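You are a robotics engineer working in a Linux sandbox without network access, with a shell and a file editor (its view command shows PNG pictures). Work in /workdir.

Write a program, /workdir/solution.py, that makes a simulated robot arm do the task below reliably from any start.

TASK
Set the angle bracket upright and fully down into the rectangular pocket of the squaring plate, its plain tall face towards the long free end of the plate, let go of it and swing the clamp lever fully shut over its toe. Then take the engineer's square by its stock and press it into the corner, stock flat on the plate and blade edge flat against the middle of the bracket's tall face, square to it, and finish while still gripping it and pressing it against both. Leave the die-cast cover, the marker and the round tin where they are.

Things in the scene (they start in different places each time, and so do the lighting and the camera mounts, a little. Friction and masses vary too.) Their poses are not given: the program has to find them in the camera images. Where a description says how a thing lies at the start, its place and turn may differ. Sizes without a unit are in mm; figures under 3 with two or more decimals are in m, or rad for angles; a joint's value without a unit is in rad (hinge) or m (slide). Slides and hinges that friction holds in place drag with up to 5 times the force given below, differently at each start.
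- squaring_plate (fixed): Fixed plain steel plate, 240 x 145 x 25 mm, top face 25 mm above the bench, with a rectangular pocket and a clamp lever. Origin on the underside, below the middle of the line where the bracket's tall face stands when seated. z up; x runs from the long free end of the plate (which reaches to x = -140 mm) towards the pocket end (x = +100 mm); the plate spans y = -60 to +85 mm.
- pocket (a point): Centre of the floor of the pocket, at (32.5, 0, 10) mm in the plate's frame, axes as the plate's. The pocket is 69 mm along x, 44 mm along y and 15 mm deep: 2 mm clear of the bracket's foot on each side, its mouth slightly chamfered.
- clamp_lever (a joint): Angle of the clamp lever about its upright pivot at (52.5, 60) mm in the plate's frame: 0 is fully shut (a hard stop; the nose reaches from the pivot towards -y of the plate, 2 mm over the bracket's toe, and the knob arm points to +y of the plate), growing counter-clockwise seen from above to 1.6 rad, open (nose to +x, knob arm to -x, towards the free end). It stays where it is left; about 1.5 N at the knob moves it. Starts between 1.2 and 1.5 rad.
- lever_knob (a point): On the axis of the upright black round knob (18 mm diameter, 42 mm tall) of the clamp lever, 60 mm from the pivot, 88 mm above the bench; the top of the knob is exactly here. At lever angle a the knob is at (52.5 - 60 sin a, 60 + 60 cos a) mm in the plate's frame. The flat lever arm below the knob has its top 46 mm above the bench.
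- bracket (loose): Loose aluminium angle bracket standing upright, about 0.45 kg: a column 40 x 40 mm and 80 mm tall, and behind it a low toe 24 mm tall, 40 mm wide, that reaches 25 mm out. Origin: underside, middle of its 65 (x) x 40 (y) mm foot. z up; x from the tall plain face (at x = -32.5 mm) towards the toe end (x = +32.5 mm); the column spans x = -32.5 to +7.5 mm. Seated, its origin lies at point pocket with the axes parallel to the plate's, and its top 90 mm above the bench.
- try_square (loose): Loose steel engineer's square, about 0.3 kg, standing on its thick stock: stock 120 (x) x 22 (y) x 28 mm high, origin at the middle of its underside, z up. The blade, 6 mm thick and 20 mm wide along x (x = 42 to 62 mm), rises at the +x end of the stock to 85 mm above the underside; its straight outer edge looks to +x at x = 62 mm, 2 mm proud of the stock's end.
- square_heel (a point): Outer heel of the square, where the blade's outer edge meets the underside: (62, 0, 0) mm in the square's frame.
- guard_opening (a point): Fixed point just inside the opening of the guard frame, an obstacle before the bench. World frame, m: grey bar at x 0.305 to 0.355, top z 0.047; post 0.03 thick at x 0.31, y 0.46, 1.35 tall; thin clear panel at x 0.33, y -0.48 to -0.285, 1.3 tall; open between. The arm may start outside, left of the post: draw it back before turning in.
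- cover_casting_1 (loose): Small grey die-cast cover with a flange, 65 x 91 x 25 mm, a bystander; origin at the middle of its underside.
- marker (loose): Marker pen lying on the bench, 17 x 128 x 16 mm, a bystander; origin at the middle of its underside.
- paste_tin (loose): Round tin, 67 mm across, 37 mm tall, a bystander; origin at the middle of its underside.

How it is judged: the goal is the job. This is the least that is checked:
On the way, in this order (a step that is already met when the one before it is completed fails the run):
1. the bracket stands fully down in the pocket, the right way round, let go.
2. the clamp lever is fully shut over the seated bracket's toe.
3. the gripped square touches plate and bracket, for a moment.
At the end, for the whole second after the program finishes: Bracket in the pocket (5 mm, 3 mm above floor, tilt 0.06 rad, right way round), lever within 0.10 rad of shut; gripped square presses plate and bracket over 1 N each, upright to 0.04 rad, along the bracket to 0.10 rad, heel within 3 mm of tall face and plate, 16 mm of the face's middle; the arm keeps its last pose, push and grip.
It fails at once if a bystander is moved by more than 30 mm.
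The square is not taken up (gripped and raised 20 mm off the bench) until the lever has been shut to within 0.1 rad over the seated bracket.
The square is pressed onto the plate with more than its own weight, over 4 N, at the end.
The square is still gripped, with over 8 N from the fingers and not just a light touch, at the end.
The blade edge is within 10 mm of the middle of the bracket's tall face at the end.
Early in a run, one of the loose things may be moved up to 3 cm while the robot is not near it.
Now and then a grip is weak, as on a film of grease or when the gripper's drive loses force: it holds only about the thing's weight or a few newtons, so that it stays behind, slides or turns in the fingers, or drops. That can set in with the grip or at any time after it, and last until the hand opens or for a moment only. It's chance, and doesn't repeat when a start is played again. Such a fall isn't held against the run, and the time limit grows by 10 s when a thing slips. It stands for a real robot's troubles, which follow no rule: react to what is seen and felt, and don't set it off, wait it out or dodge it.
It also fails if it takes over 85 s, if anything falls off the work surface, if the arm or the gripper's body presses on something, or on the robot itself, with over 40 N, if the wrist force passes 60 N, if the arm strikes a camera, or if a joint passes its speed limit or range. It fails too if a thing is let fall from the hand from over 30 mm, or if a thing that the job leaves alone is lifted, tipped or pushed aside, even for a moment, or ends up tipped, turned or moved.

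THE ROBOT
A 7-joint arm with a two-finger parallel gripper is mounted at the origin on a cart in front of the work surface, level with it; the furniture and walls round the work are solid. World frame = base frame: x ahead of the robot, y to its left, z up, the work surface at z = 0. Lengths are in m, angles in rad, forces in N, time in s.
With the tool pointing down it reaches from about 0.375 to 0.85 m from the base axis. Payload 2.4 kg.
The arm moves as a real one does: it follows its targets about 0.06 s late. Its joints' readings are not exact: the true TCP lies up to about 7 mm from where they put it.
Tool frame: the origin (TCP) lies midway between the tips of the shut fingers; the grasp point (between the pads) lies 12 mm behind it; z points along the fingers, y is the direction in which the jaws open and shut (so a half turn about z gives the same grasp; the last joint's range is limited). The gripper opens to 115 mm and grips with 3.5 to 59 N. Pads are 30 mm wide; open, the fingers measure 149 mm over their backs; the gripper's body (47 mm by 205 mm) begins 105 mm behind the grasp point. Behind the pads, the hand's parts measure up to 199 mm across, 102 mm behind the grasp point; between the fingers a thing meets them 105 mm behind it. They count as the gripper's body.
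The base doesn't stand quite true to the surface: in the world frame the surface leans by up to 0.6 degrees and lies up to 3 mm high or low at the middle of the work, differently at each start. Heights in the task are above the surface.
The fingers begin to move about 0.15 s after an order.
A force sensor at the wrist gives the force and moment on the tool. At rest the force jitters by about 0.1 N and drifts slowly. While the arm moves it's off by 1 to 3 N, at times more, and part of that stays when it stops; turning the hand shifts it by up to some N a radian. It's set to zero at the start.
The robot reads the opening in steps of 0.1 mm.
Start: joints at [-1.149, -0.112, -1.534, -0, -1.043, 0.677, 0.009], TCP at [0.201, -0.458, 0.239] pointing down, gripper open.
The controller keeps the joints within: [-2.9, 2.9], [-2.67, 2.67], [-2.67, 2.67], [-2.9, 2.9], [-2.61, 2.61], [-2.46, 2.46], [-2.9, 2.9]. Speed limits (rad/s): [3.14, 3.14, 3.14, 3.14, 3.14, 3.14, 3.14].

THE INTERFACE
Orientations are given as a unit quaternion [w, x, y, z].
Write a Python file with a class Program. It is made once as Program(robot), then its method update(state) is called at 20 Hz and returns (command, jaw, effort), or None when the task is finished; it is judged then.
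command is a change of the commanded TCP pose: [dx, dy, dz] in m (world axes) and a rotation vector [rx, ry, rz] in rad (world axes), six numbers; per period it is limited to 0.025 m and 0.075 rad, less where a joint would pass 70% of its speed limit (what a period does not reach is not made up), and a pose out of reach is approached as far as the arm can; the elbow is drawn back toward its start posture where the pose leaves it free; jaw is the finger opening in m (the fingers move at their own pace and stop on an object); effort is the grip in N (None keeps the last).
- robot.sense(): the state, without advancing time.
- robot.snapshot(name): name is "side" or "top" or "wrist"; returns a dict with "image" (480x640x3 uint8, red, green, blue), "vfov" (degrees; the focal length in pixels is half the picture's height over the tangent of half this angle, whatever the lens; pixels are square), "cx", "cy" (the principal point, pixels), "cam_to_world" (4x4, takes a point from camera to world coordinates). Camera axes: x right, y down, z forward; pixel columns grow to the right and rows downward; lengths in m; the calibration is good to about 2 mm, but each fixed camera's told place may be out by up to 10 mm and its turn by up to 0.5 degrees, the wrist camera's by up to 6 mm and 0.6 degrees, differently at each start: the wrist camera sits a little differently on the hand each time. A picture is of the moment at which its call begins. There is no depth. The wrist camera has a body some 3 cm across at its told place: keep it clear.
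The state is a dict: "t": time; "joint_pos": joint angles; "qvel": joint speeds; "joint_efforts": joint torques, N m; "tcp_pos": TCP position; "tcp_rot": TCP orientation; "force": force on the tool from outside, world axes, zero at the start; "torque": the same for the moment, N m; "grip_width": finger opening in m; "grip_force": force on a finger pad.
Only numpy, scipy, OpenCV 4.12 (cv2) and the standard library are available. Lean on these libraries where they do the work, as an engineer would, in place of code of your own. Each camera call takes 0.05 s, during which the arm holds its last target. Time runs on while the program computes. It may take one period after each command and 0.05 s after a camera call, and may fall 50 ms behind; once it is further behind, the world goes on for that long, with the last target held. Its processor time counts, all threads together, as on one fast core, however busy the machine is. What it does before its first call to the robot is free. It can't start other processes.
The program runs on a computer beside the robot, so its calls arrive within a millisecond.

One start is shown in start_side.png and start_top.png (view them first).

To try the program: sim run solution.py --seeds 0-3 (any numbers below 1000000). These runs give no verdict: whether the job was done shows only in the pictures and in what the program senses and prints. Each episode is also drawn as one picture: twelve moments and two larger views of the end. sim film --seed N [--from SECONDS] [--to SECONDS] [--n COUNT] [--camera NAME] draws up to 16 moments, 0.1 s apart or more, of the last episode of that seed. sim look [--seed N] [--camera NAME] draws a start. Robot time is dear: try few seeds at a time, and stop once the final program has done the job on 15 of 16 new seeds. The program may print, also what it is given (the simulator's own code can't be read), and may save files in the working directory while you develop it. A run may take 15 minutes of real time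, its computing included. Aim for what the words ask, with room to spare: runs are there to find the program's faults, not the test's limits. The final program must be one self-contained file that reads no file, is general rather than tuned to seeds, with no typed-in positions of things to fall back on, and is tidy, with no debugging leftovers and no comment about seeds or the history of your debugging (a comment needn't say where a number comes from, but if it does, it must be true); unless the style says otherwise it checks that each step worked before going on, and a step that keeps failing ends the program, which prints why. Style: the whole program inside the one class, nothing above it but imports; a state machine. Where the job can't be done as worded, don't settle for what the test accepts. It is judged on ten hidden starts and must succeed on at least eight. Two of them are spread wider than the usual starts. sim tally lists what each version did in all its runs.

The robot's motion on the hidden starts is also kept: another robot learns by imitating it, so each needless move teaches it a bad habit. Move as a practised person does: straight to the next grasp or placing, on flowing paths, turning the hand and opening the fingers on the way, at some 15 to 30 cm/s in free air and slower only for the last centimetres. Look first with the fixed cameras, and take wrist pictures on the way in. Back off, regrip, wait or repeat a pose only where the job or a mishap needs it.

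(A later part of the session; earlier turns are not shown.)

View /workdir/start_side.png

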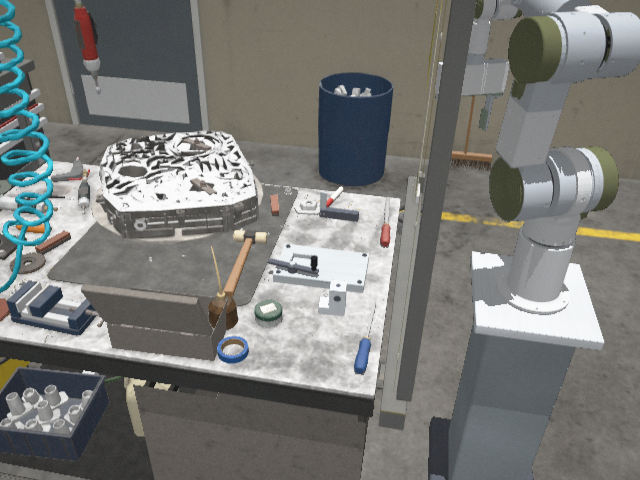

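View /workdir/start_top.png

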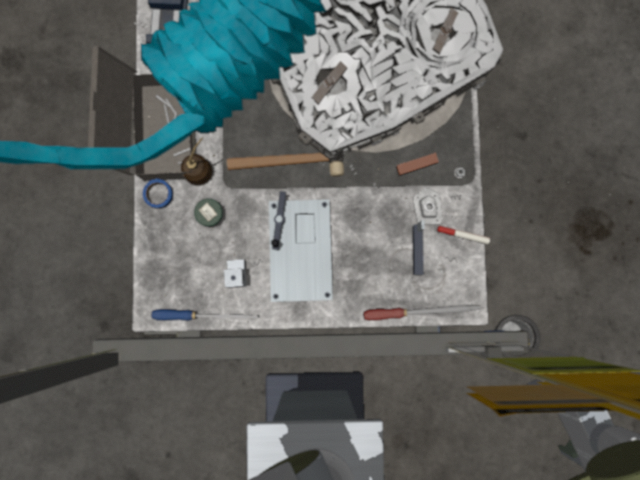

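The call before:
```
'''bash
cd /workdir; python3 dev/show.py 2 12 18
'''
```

```text
12.02 reach   pos [ 23.8 -38.9 115.5] aim-pos [-10.9 -27.8  -3.0] ypr [41.4 10.6 -3.3] trim [-3.1  1.5 -5.9] F [-0.2  1.3 -0.1] w 42.0 g 0 cpu 0
12.07 reach   pos [ 20.0 -52.4 115.4] aim-pos [-10.5 -27.9  -2.8] ypr [41.9 10.8 -2.9] trim [-3.3  1.6 -6.1] F [ 1.4  1.2 -0.1] w 42.0 g 0 cpu 0
12.12 reach   pos [ 15.9 -65.8 115.5] aim-pos [ -9.5 -28.1  -2.7] ypr [43.1 11.1 -2.4] trim [-3.5  1.1 -6.4] F [ 1.0  0.6 -1.3] w 42.0 g 0 cpu 43
12.22 reach   pos [  9.1 -86.3 115.0] aim-pos [ -4.8 -21.1  -2.2] ypr [48.2 11.0  0.3] trim [-3.6  1.6 -6.5] F [-0.3 -4.4 -0.2] w 42.0 g 0 cpu 0
12.27 reach   pos [  8.7 -87.8 115.0] aim-pos [ -5.1 -32.5  -2.8] ypr [44.3  7.4 -4.5] trim [-3.7  1.3 -6.7] F [ 2.3  6.8 -0.0] w 42.0 g 0 cpu 0
12.32 reach   pos [   6.2 -101.9  115.4] aim-pos [ -1.9 -29.7  -5.2] ypr [49.1  7.9 -3.3] trim [-3.7  1.1 -6.9] F [1.3 2.9 0.8] w 42.0 g 0 cpu 0
12.37 reach   pos [   3.9 -119.1  115.2] aim-pos [  1.8 -20.9  -8.9] ypr [51.8  8.7 -0.7] trim [-3.8  1.2 -7.2] F [-1.9 -0.5  0.5] w 42.0 g 0 cpu 0
12.42 reach   pos [   5.2 -130.8  113.5] aim-pos [  1.9 -14.3 -13.2] ypr [42.0  9.9 -1.0] trim [-3.9  1.3 -7.4] F [-0.4  0.9  2.0] w 42.0 g 0 cpu 0
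12.47 reach   pos [   7.7 -139.7  109.8] aim-pos [  0.1  -7.7 -17.2] ypr [27.6 11.5 -1.1] trim [-4.1  1.3 -7.6] F [-0.0 -1.3  1.5] w 42.0 g 0 cpu 0
12.52 reach   pos [   8.6 -146.0  103.6] aim-pos [ -0.6  -1.9 -19.7] ypr [16.0 10.0 -0.3] trim [-4.3  1.4 -7.8] F [ 1.3 -3.2  0.8] w 42.0 g 0 cpu 0
12.57 reach   pos [   7.8 -147.6   95.3] aim-pos [  0.2  -0.3 -20.4] ypr [8.1 4.0 0.2] trim [-4.3  1.4 -8.3] F [-0.2  0.3 -0.6] w 42.0 g 0 cpu 26
12.67 reach   pos [   6.4 -145.7   80.6] aim-pos [  1.6  -2.0 -14.7] ypr [ 1.7 -4.0  0.1] trim [-4.1  1.3 -8.0] F [-0.6  2.2 -1.2] w 42.0 g 0 cpu 0
12.72 reach   pos [   7.4 -147.0   76.6] aim-pos [  0.7  -0.5 -19.7] ypr [ 1.2 -0.3  0.6] trim [-4.0  1.2 -8.0] F [-0.8  0.9  3.0] w 42.0 g 0 cpu 0
12.77 reach   pos [  11.7 -149.0   69.2] aim-pos [ -3.6   2.0 -21.2] ypr [ 0.9 10.3 -0.6] trim [-4.3  1.2 -8.1] F [ 3.6 -0.3  3.0] w 42.0 g 0 cpu 0
12.82 reach   pos [  10.2 -147.8   57.8] aim-pos [ -2.0   1.3 -18.3] ypr [ 0.4  5.9 -0.6] trim [-4.5  1.2 -8.0] F [2.2 2.4 1.3] w 42.0 g 0 cpu 0
12.87 reach   pos [   6.0 -146.0   45.5] aim-pos [  2.3  -0.0 -13.9] ypr [ 0.3 -4.0  0.5] trim [-4.3  1.2 -7.7] F [0.1 3.8 0.3] w 42.0 g 0 cpu 0
12.92 reach   pos [   3.4 -145.1   34.6] aim-pos [ 4.9 -0.5 -9.6] ypr [ 0.6 -9.8  1.3] trim [-3.9  1.2 -7.2] F [-1.6  2.3 -1.2] w 42.0 g 0 cpu 0
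12.97 reach   pos [   3.0 -144.7   25.9] aim-pos [ 5.4 -0.7 -6.4] ypr [  1.5 -10.8   1.4] trim [-3.5  1.2 -6.7] F [ 0.2  0.5 -1.1] w 42.0 g 0 cpu 0
13.02 reach   pos [   3.5 -144.8   19.5] aim-pos [ 4.8 -0.6 -4.5] ypr [ 2.1 -9.8  1.2] trim [-3.1  1.2 -6.3] F [ 0.4  1.6 -0.5] w 42.0 g 0 cpu 0
13.07 reach   pos [   4.3 -145.4   14.8] aim-pos [ 4.0  0.1 -3.5] ypr [ 2.9 -8.0  1.1] trim [-2.8  1.3 -5.8] F [ 0.5  1.2 -0.7] w 42.0 g 0 cpu 0
13.12 grip    pos [   5.2 -145.9   11.2] aim-pos [ 3.1  0.6 -3.0] ypr [ 3.2 -6.2  1.0] trim [-2.5  1.4 -5.4] F [ 0.7  0.9 -0.1] w 42.0 g 0 cpu 0
13.17 grip    pos [   6.0 -146.1    8.3] aim-pos [ 2.3  0.8 -2.3] ypr [ 3.1 -4.6  0.7] trim [-2.4  1.5 -5.1] F [0.9 1.1 0.1] w 42.0 g 0 cpu 0
13.22 grip    pos [   6.4 -146.2    6.0] aim-pos [ 1.9  0.9 -1.1] ypr [ 3.1 -3.7  0.6] trim [-2.3  1.6 -4.9] F [ 0.5  0.9 -0.4] w 42.0 g 0 cpu 0
13.27 grip    pos [   6.4 -146.4    4.1] aim-pos [2.0 1.1 0.3] ypr [ 3.3 -3.5  0.7] trim [-2.1  1.7 -4.7] F [ 0.8  1.8 -0.3] w 42.0 g 0 cpu 0
13.32 grip    pos [   6.2 -146.3    2.9] aim-pos [2.2 1.0 1.4] ypr [ 3.3 -3.9  0.7] trim [-2.0  1.9 -4.5] F [ 0.6  1.3 -0.4] w 39.4 g 0 cpu 0
13.37 grip    pos [   6.2 -146.1    2.6] aim-pos [2.2 0.8 1.7] ypr [ 3.1 -3.8  0.6] trim [-1.8  2.0 -4.4] F [ 0.3  1.1 -0.4] w 34.3 g 0 cpu 0
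13.42 grip    pos [   6.7 -146.1    3.0] aim-pos [1.6 0.9 1.3] ypr [ 2.7 -2.8  0.6] trim [-1.7  2.1 -4.3] F [0.0 1.0 0.2] w 28.6 g 0 cpu 1
13.47 grip    pos [   7.4 -145.8    3.2] aim-pos [0.9 0.5 1.1] ypr [ 2.3 -1.6  0.0] trim [-1.7  2.1 -4.2] F [1.2 2.0 0.5] w 22.5 g 1 cpu 0
13.52 carry   pos [   7.5 -145.8    3.2] aim-pos [0.9 0.5 1.4] ypr [ 1.4 -1.5  0.7] trim [-1.6  2.2 -4.1] F [0.1 0.2 0.2] w 21.9 g 45 cpu 0
13.57 carry   pos [   7.5 -145.7    3.2] aim-pos [0.8 0.4 2.9] ypr [ 1.4 -1.6  0.6] trim [-1.5  2.2 -4.0] F [-0.2  0.6  2.5] w 21.9 g 45 cpu 0
13.62 carry   pos [   7.6 -145.5    3.2] aim-pos [0.8 0.2 6.3] ypr [ 1.0 -1.6  0.8] trim [-1.5  2.3 -3.9] F [-0.1 -0.0  2.1] w 21.9 g 45 cpu 1
13.67 carry   pos [   7.7 -145.4    3.2] aim-pos [ 0.7  0.1 11.9] ypr [ 0.7 -1.6  0.7] trim [-1.4  2.3 -3.7] F [0.1 0.1 1.3] w 21.9 g 45 cpu 0
13.72 carry   pos [   7.3 -144.7    3.4] aim-pos [ 1.0 -0.6 19.3] ypr [ 0.5 -2.0  0.2] trim [-1.3  2.3 -3.3] F [ 2.2  0.1 -4.0] w 21.9 g 45 cpu 0
13.77 carry   pos [   3.7 -142.7    5.8] aim-pos [ 4.7 -2.6 25.5] ypr [  0.2 -10.5   1.1] trim [-0.9  2.2 -2.8] F [ 0.1  1.6 -6.2] w 21.9 g 45 cpu 0
13.82 carry   pos [   0.4 -141.2   12.8] aim-pos [ 7.6 -3.7 27.2] ypr [  1.6 -18.6   2.2] trim [-0.4  2.0 -2.3] F [-2.5  1.8 -6.0] w 21.9 g 45 cpu 0
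13.87 carry   pos [   2.3 -142.2   23.9] aim-pos [ 4.3 -1.1 23.7] ypr [  8.3 -14.6   1.8] trim [ 0.0  1.9 -1.8] F [-1.8  1.4 -5.8] w 21.9 g 45 cpu 0
13.92 carry   pos [   7.4 -144.5   37.1] aim-pos [-4.0  5.1 16.3] ypr [22.3 -2.2  0.5] trim [ 0.1  1.9 -1.8] F [ 1.6  1.0 -1.0] w 21.9 g 45 cpu 0
13.97 carry   pos [  10.9 -145.7   49.2] aim-pos [-12.9  12.8   7.7] ypr [41.7  9.5 -0.4] trim [-0.2  2.0 -2.0] F [ 2.2 -0.1  0.7] w 21.9 g 45 cpu 0
14.02 carry   pos [  10.2 -143.5   58.0] aim-pos [-19.6  19.5   0.5] ypr [62.5 14.5 -0.7] trim [-0.7  2.1 -2.5] F [ 1.1 -1.3 -0.8] w 21.9 g 45 cpu 0
14.07 carry   pos [   5.7 -137.8   63.7] aim-pos [-23.7  24.1  -4.8] ypr [78.9 15.3 -0.4] trim [-1.2  2.2 -2.9] F [ 3.4 -1.8  0.2] w 21.9 g 45 cpu 0
14.12 carry   pos [  -2.2 -128.6   65.9] aim-pos [-24.8  25.5  -6.9] ypr [87.9 13.2 -0.0] trim [-1.7  2.3 -3.4] F [ 3.2 -0.5 -0.3] w 21.9 g 45 cpu 0
14.17 carry   pos [ -12.1 -117.0   65.2] aim-pos [-23.8  24.7  -6.3] ypr [90.9  9.7  0.0] trim [-2.0  2.3 -3.9] F [ 3.3  0.1 -0.5] w 21.9 g 45 cpu 0
14.22 carry   pos [ -23.4 -104.7   63.9] aim-pos [-21.5  23.1  -5.0] ypr [91.4  4.7  0.1] trim [-2.2  2.2 -4.3] F [-1.5  1.7 -3.7] w 21.9 g 45 cpu 0
14.27 carry   pos [-33.7 -93.1  63.1] aim-pos [-19.9  22.4  -4.2] ypr [91.6  2.0  0.1] trim [-2.2  2.1 -4.6] F [-0.8  3.2 -3.4] w 21.9 g 45 cpu 0
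14.32 carry   pos [-42.6 -82.4  62.9] aim-pos [-19.1  22.8  -4.0] ypr [92.1  2.7  0.3] trim [-2.2  2.0 -5.0] F [ 1.4  1.8 -3.8] w 21.9 g 45 cpu 0
14.37 carry   pos [-50.8 -71.8  62.9] aim-pos [-17.2  24.0  -4.0] ypr [92.9  4.1  0.7] trim [-2.2  1.9 -5.3] F [ 1.3  0.3 -3.1] w 21.9 g 45 cpu 0
14.42 carry   pos [-58.8 -60.9  63.0] aim-pos [-13.5  25.4  -4.1] ypr [93.2  3.9  0.9] trim [-2.7  2.4 -5.6] F [ 0.0  0.4 -3.0] w 21.9 g 45 cpu 25
14.52 carry   pos [-69.2 -42.4  63.5] aim-pos [-5.4 18.9 -5.0] ypr [76.8 -3.5 -2.2] trim [-2.5  2.0 -6.0] F [-3.8  8.6 -1.1] w 21.9 g 45 cpu 0
14.57 carry   pos [-67.1 -42.1  62.2] aim-pos [-8.2 28.8 -4.3] ypr [82.6  9.3  7.1] trim [-2.9  2.2 -6.2] F [ 3.2 -8.5 -2.9] w 21.9 g 45 cpu 0
14.62 carry   pos [-70.8 -26.9  61.4] aim-pos [-4.7 20.9 -4.3] ypr [64.7  3.1  3.6] trim [-3.2  2.2 -6.5] F [-1.2  4.0 -1.4] w 21.9 g 45 cpu 1
14.67 carry   pos [-73.8 -12.7  60.2] aim-pos [-1.6 10.7 -3.9] ypr [40.9 -2.5 -0.0] trim [-3.3  2.0 -6.6] F [ 0.1  7.6 -1.2] w 21.9 g 45 cpu 0
14.72 carry   pos [-74.4  -8.5  59.8] aim-pos [-0.4  5.9 -3.4] ypr [22.5 -2.4  1.5] trim [-3.4  2.3 -6.8] F [-1.0  2.6 -2.6] w 21.9 g 45 cpu 28
14.82 carry   pos [-73.8  -2.8  57.6] aim-pos [-0.8  0.7 -1.9] ypr [5.9 0.9 1.4] trim [-3.4  2.1 -6.9] F [-0.1  4.2 -2.5] w 21.9 g 45 cpu 1
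14.87 carry   pos [-74.7  -3.9  56.2] aim-pos [ 0.7  2.4 -1.7] ypr [4.9 0.3 3.2] trim [-3.5  2.2 -6.9] F [ 0.0 -1.1 -3.1] w 21.9 g 45 cpu 1
14.92 carry   pos [-75.6  -2.2  55.1] aim-pos [ 2.8  1.1 -2.4] ypr [ 3.3 -1.3  1.4] trim [-3.4  2.2 -6.8] F [-0.9  3.0 -2.9] w 21.9 g 45 cpu 0
14.97 carry   pos [-76.0  -1.5  54.3] aim-pos [ 4.7  0.9 -4.3] ypr [ 3.0 -2.5  0.7] trim [-3.2  2.3 -6.7] F [-1.4  2.5 -2.0] w 21.9 g 45 cpu 0
15.02 carry   pos [-74.7  -1.7  52.8] aim-pos [ 5.4  1.4 -5.9] ypr [ 2.4 -1.6  1.5] trim [-3.1  2.3 -6.7] F [-1.3  0.9 -1.0] w 21.9 g 45 cpu 0
15.07 carry   pos [-72.4  -1.1  49.4] aim-pos [ 5.2  0.9 -5.6] ypr [1.4 0.0 1.3] trim [-3.1  2.4 -6.6] F [ 0.2  1.1 -1.0] w 21.9 g 45 cpu 0
15.12 carry   pos [-71.7   0.0  44.5] aim-pos [ 6.2 -0.3 -3.2] ypr [ 1.3 -2.7 -0.3] trim [-2.9  2.4 -6.4] F [ 0.1  2.4 -1.6] w 21.9 g 45 cpu 0
15.17 carry   pos [-72.2   1.0  39.2] aim-pos [ 7.9 -1.2  0.3] ypr [ 1.3 -8.3 -2.2] trim [-2.5  2.4 -6.0] F [-0.4  2.7 -3.6] w 21.9 g 45 cpu 0
15.22 press   pos [-72.3   1.6  35.1] aim-pos [ 8.9 -1.8  4.1] ypr [  1.3 -12.8  -3.5] trim [-2.5  2.4 -6.0] F [-0.2  2.7 -4.8] w 21.9 g 45 cpu 0
15.27 press   pos [-70.8   1.6  33.1] aim-pos [ 8.5 -1.9  5.8] ypr [  1.3 -13.1  -3.5] trim [-2.5  2.4 -6.0] F [-1.0  2.2 -4.1] w 21.9 g 45 cpu 0
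15.32 press   pos [-68.3   1.3  33.2] aim-pos [ 7.0 -1.5  5.5] ypr [  1.3 -10.5  -2.8] trim [-2.5  2.4 -6.0] F [-0.6  2.1 -2.6] w 21.9 g 45 cpu 0
15.37 press   pos [-65.5   1.0  34.3] aim-pos [ 5.2 -1.2  4.4] ypr [ 1.2 -6.7 -1.9] trim [-2.5  2.4 -6.0] F [-0.2  2.7 -2.0] w 21.9 g 45 cpu 0
15.42 press   pos [-62.8   0.6  35.2] aim-pos [ 3.4 -0.9  3.3] ypr [ 1.1 -3.0 -1.1] trim [-2.5  2.4 -6.0] F [ 0.8  1.5 -2.0] w 21.9 g 45 cpu 0
15.47 press   pos [-61.0   0.5  35.7] aim-pos [ 2.6 -0.7  2.8] ypr [ 1.0 -1.1 -0.6] trim [-2.5  2.4 -6.0] F [-0.1  1.7 -2.0] w 21.9 g 45 cpu 0
15.52 press   pos [-59.6   0.5  35.8] aim-pos [ 2.3 -0.7  2.6] ypr [ 1.0 -0.2 -0.4] trim [-2.5  2.4 -6.0] F [-0.2  1.8 -2.4] w 21.9 g 45 cpu 0
15.57 press   pos [-58.9   0.5  35.6] aim-pos [ 2.5 -0.7  2.6] ypr [ 1.0 -0.8 -0.5] trim [-2.5  2.4 -6.0] F [-0.4  2.0 -2.2] w 21.9 g 45 cpu 1
15.62 press   pos [-58.9   0.7  35.4] aim-pos [ 3.5 -0.9  2.8] ypr [ 1.1 -3.1 -1.0] trim [-2.5  2.4 -6.0] F [-1.2  1.6 -2.1] w 21.9 g 45 cpu 0
15.67 press   pos [-58.6   0.9  35.0] aim-pos [ 4.2 -1.1  3.0] ypr [ 1.1 -4.8 -1.4] trim [-2.5  2.4 -6.0] F [-1.2  2.1 -2.5] w 21.9 g 45 cpu 0
15.72 press   pos [-57.7   0.9  34.8] aim-pos [ 4.3 -1.2  3.1] ypr [ 1.1 -5.1 -1.5] trim [-2.5  2.4 -6.0] F [-0.9  1.9 -2.5] w 21.9 g 45 cpu 0
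15.77 press   pos [-56.4   0.8  34.8] aim-pos [ 4.0 -1.1  3.0] ypr [ 1.3 -4.6 -1.3] trim [-2.5  2.4 -6.0] F [-0.0  2.1 -1.9] w 21.9 g 45 cpu 0
15.82 press   pos [-56.5   0.9  34.7] aim-pos [ 4.9 -1.2  3.1] ypr [ 1.3 -7.1 -1.8] trim [-2.5  2.4 -6.0] F [-2.9  2.0 -1.7] w 21.9 g 45 cpu 0
15.87 press   pos [-56.5   1.1  34.3] aim-pos [ 5.7 -1.3  3.4] ypr [ 1.3 -9.4 -2.1] trim [-2.5  2.4 -6.0] F [-4.4  1.9 -1.8] w 21.9 g 45 cpu 1
15.92 press   pos [-56.5   1.2  34.0] aim-pos [ 6.3 -1.5  3.7] ypr [  1.2 -11.3  -2.5] trim [-2.5  2.4 -6.0] F [-5.3  2.2 -1.6] w 21.9 g 45 cpu 0
15.97 press   pos [-56.4   1.3  33.8] aim-pos [ 6.9 -1.5  3.9] ypr [  1.2 -13.0  -2.8] trim [-2.5  2.4 -6.0] F [-6.3  1.5 -1.4] w 21.9 g 45 cpu 0
16.02 press   pos [-56.4   1.4  33.7] aim-pos [ 7.4 -1.6  4.0] ypr [  1.3 -14.5  -3.0] trim [-2.5  2.4 -6.0] F [-7.0  1.3 -1.0] w 21.9 g 45 cpu 0
16.07 press   pos [-56.4   1.5  33.5] aim-pos [ 7.9 -1.7  3.5] ypr [  1.4 -15.8  -3.3] trim [-2.5  2.4 -6.0] F [-7.5  1.7 -1.1] w 21.9 g 45 cpu 0
16.12 press   pos [-56.4   1.6  33.4] aim-pos [ 8.4 -1.8  2.9] ypr [  1.4 -17.0  -3.5] trim [-2.5  2.4 -6.0] F [-8.3  1.7 -0.8] w 21.9 g 45 cpu 0
16.17 press   pos [-56.4   1.6  33.0] aim-pos [ 8.8 -1.9  2.7] ypr [  1.3 -18.2  -3.7] trim [-2.5  2.4 -6.0] F [-9.1  1.7 -0.6] w 21.9 g 45 cpu 1
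16.22 press   pos [-56.4   1.8  32.2] aim-pos [ 9.2 -2.0  2.9] ypr [  1.3 -19.2  -4.0] trim [-2.5  2.4 -6.0] F [-8.9  1.6 -0.7] w 21.9 g 45 cpu 0
16.27 press   pos [-56.4   1.9  31.2] aim-pos [ 9.6 -2.1  3.1] ypr [  1.3 -20.1  -4.2] trim [-2.5  2.4 -6.0] F [-8.8  1.6 -1.0] w 21.9 g 45 cpu 0
16.32 press   pos [-56.4   1.9  30.5] aim-pos [ 9.9 -2.2  3.2] ypr [  1.3 -21.0  -4.4] trim [-2.5  2.4 -6.0] F [-9.4  1.7 -0.5] w 21.9 g 45 cpu 0
16.37 press   pos [-56.4   1.9  30.4] aim-pos [10.2 -2.1  3.0] ypr [  1.1 -22.1  -4.5] trim [-2.5  2.4 -6.0] F [-11.6   2.1   3.2] w 21.9 g 45 cpu 0
16.42 press   pos [-56.4   1.9  30.4] aim-pos [10.3 -2.1  3.5] ypr [  1.2 -23.2  -4.6] trim [-2.5  2.4 -6.0] F [-13.2   1.9   9.4] w 21.9 g 45 cpu 0
16.47 press   pos [-56.4   1.9  30.4] aim-pos [10.3 -2.1  3.9] ypr [  1.2 -23.8  -4.7] trim [-2.5  2.4 -6.0] F [-13.7   1.9  10.2] w 21.9 g 45 cpu 0
16.52 press   pos [-56.4   1.9  30.4] aim-pos [10.4 -2.1  4.1] ypr [  1.2 -24.0  -4.7] trim [-2.5  2.4 -6.0] F [-13.3   1.8   7.9] w 21.9 g 45 cpu 1
16.57 press   pos [-56.4   1.9  30.4] aim-pos [10.5 -2.1  4.1] ypr [  1.3 -24.2  -4.8] trim [-2.5  2.4 -6.0] F [-12.9   1.7   6.4] w 21.9 g 45 cpu 0
16.62 None    pos [-56.4   1.9  30.5] aim-pos [10.5 -2.2  4.1] ypr [  1.4 -24.2  -4.8] trim [-2.5  2.4 -6.0] F [-12.8   1.8   5.6] w 21.9 g 45 cpu 0
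```

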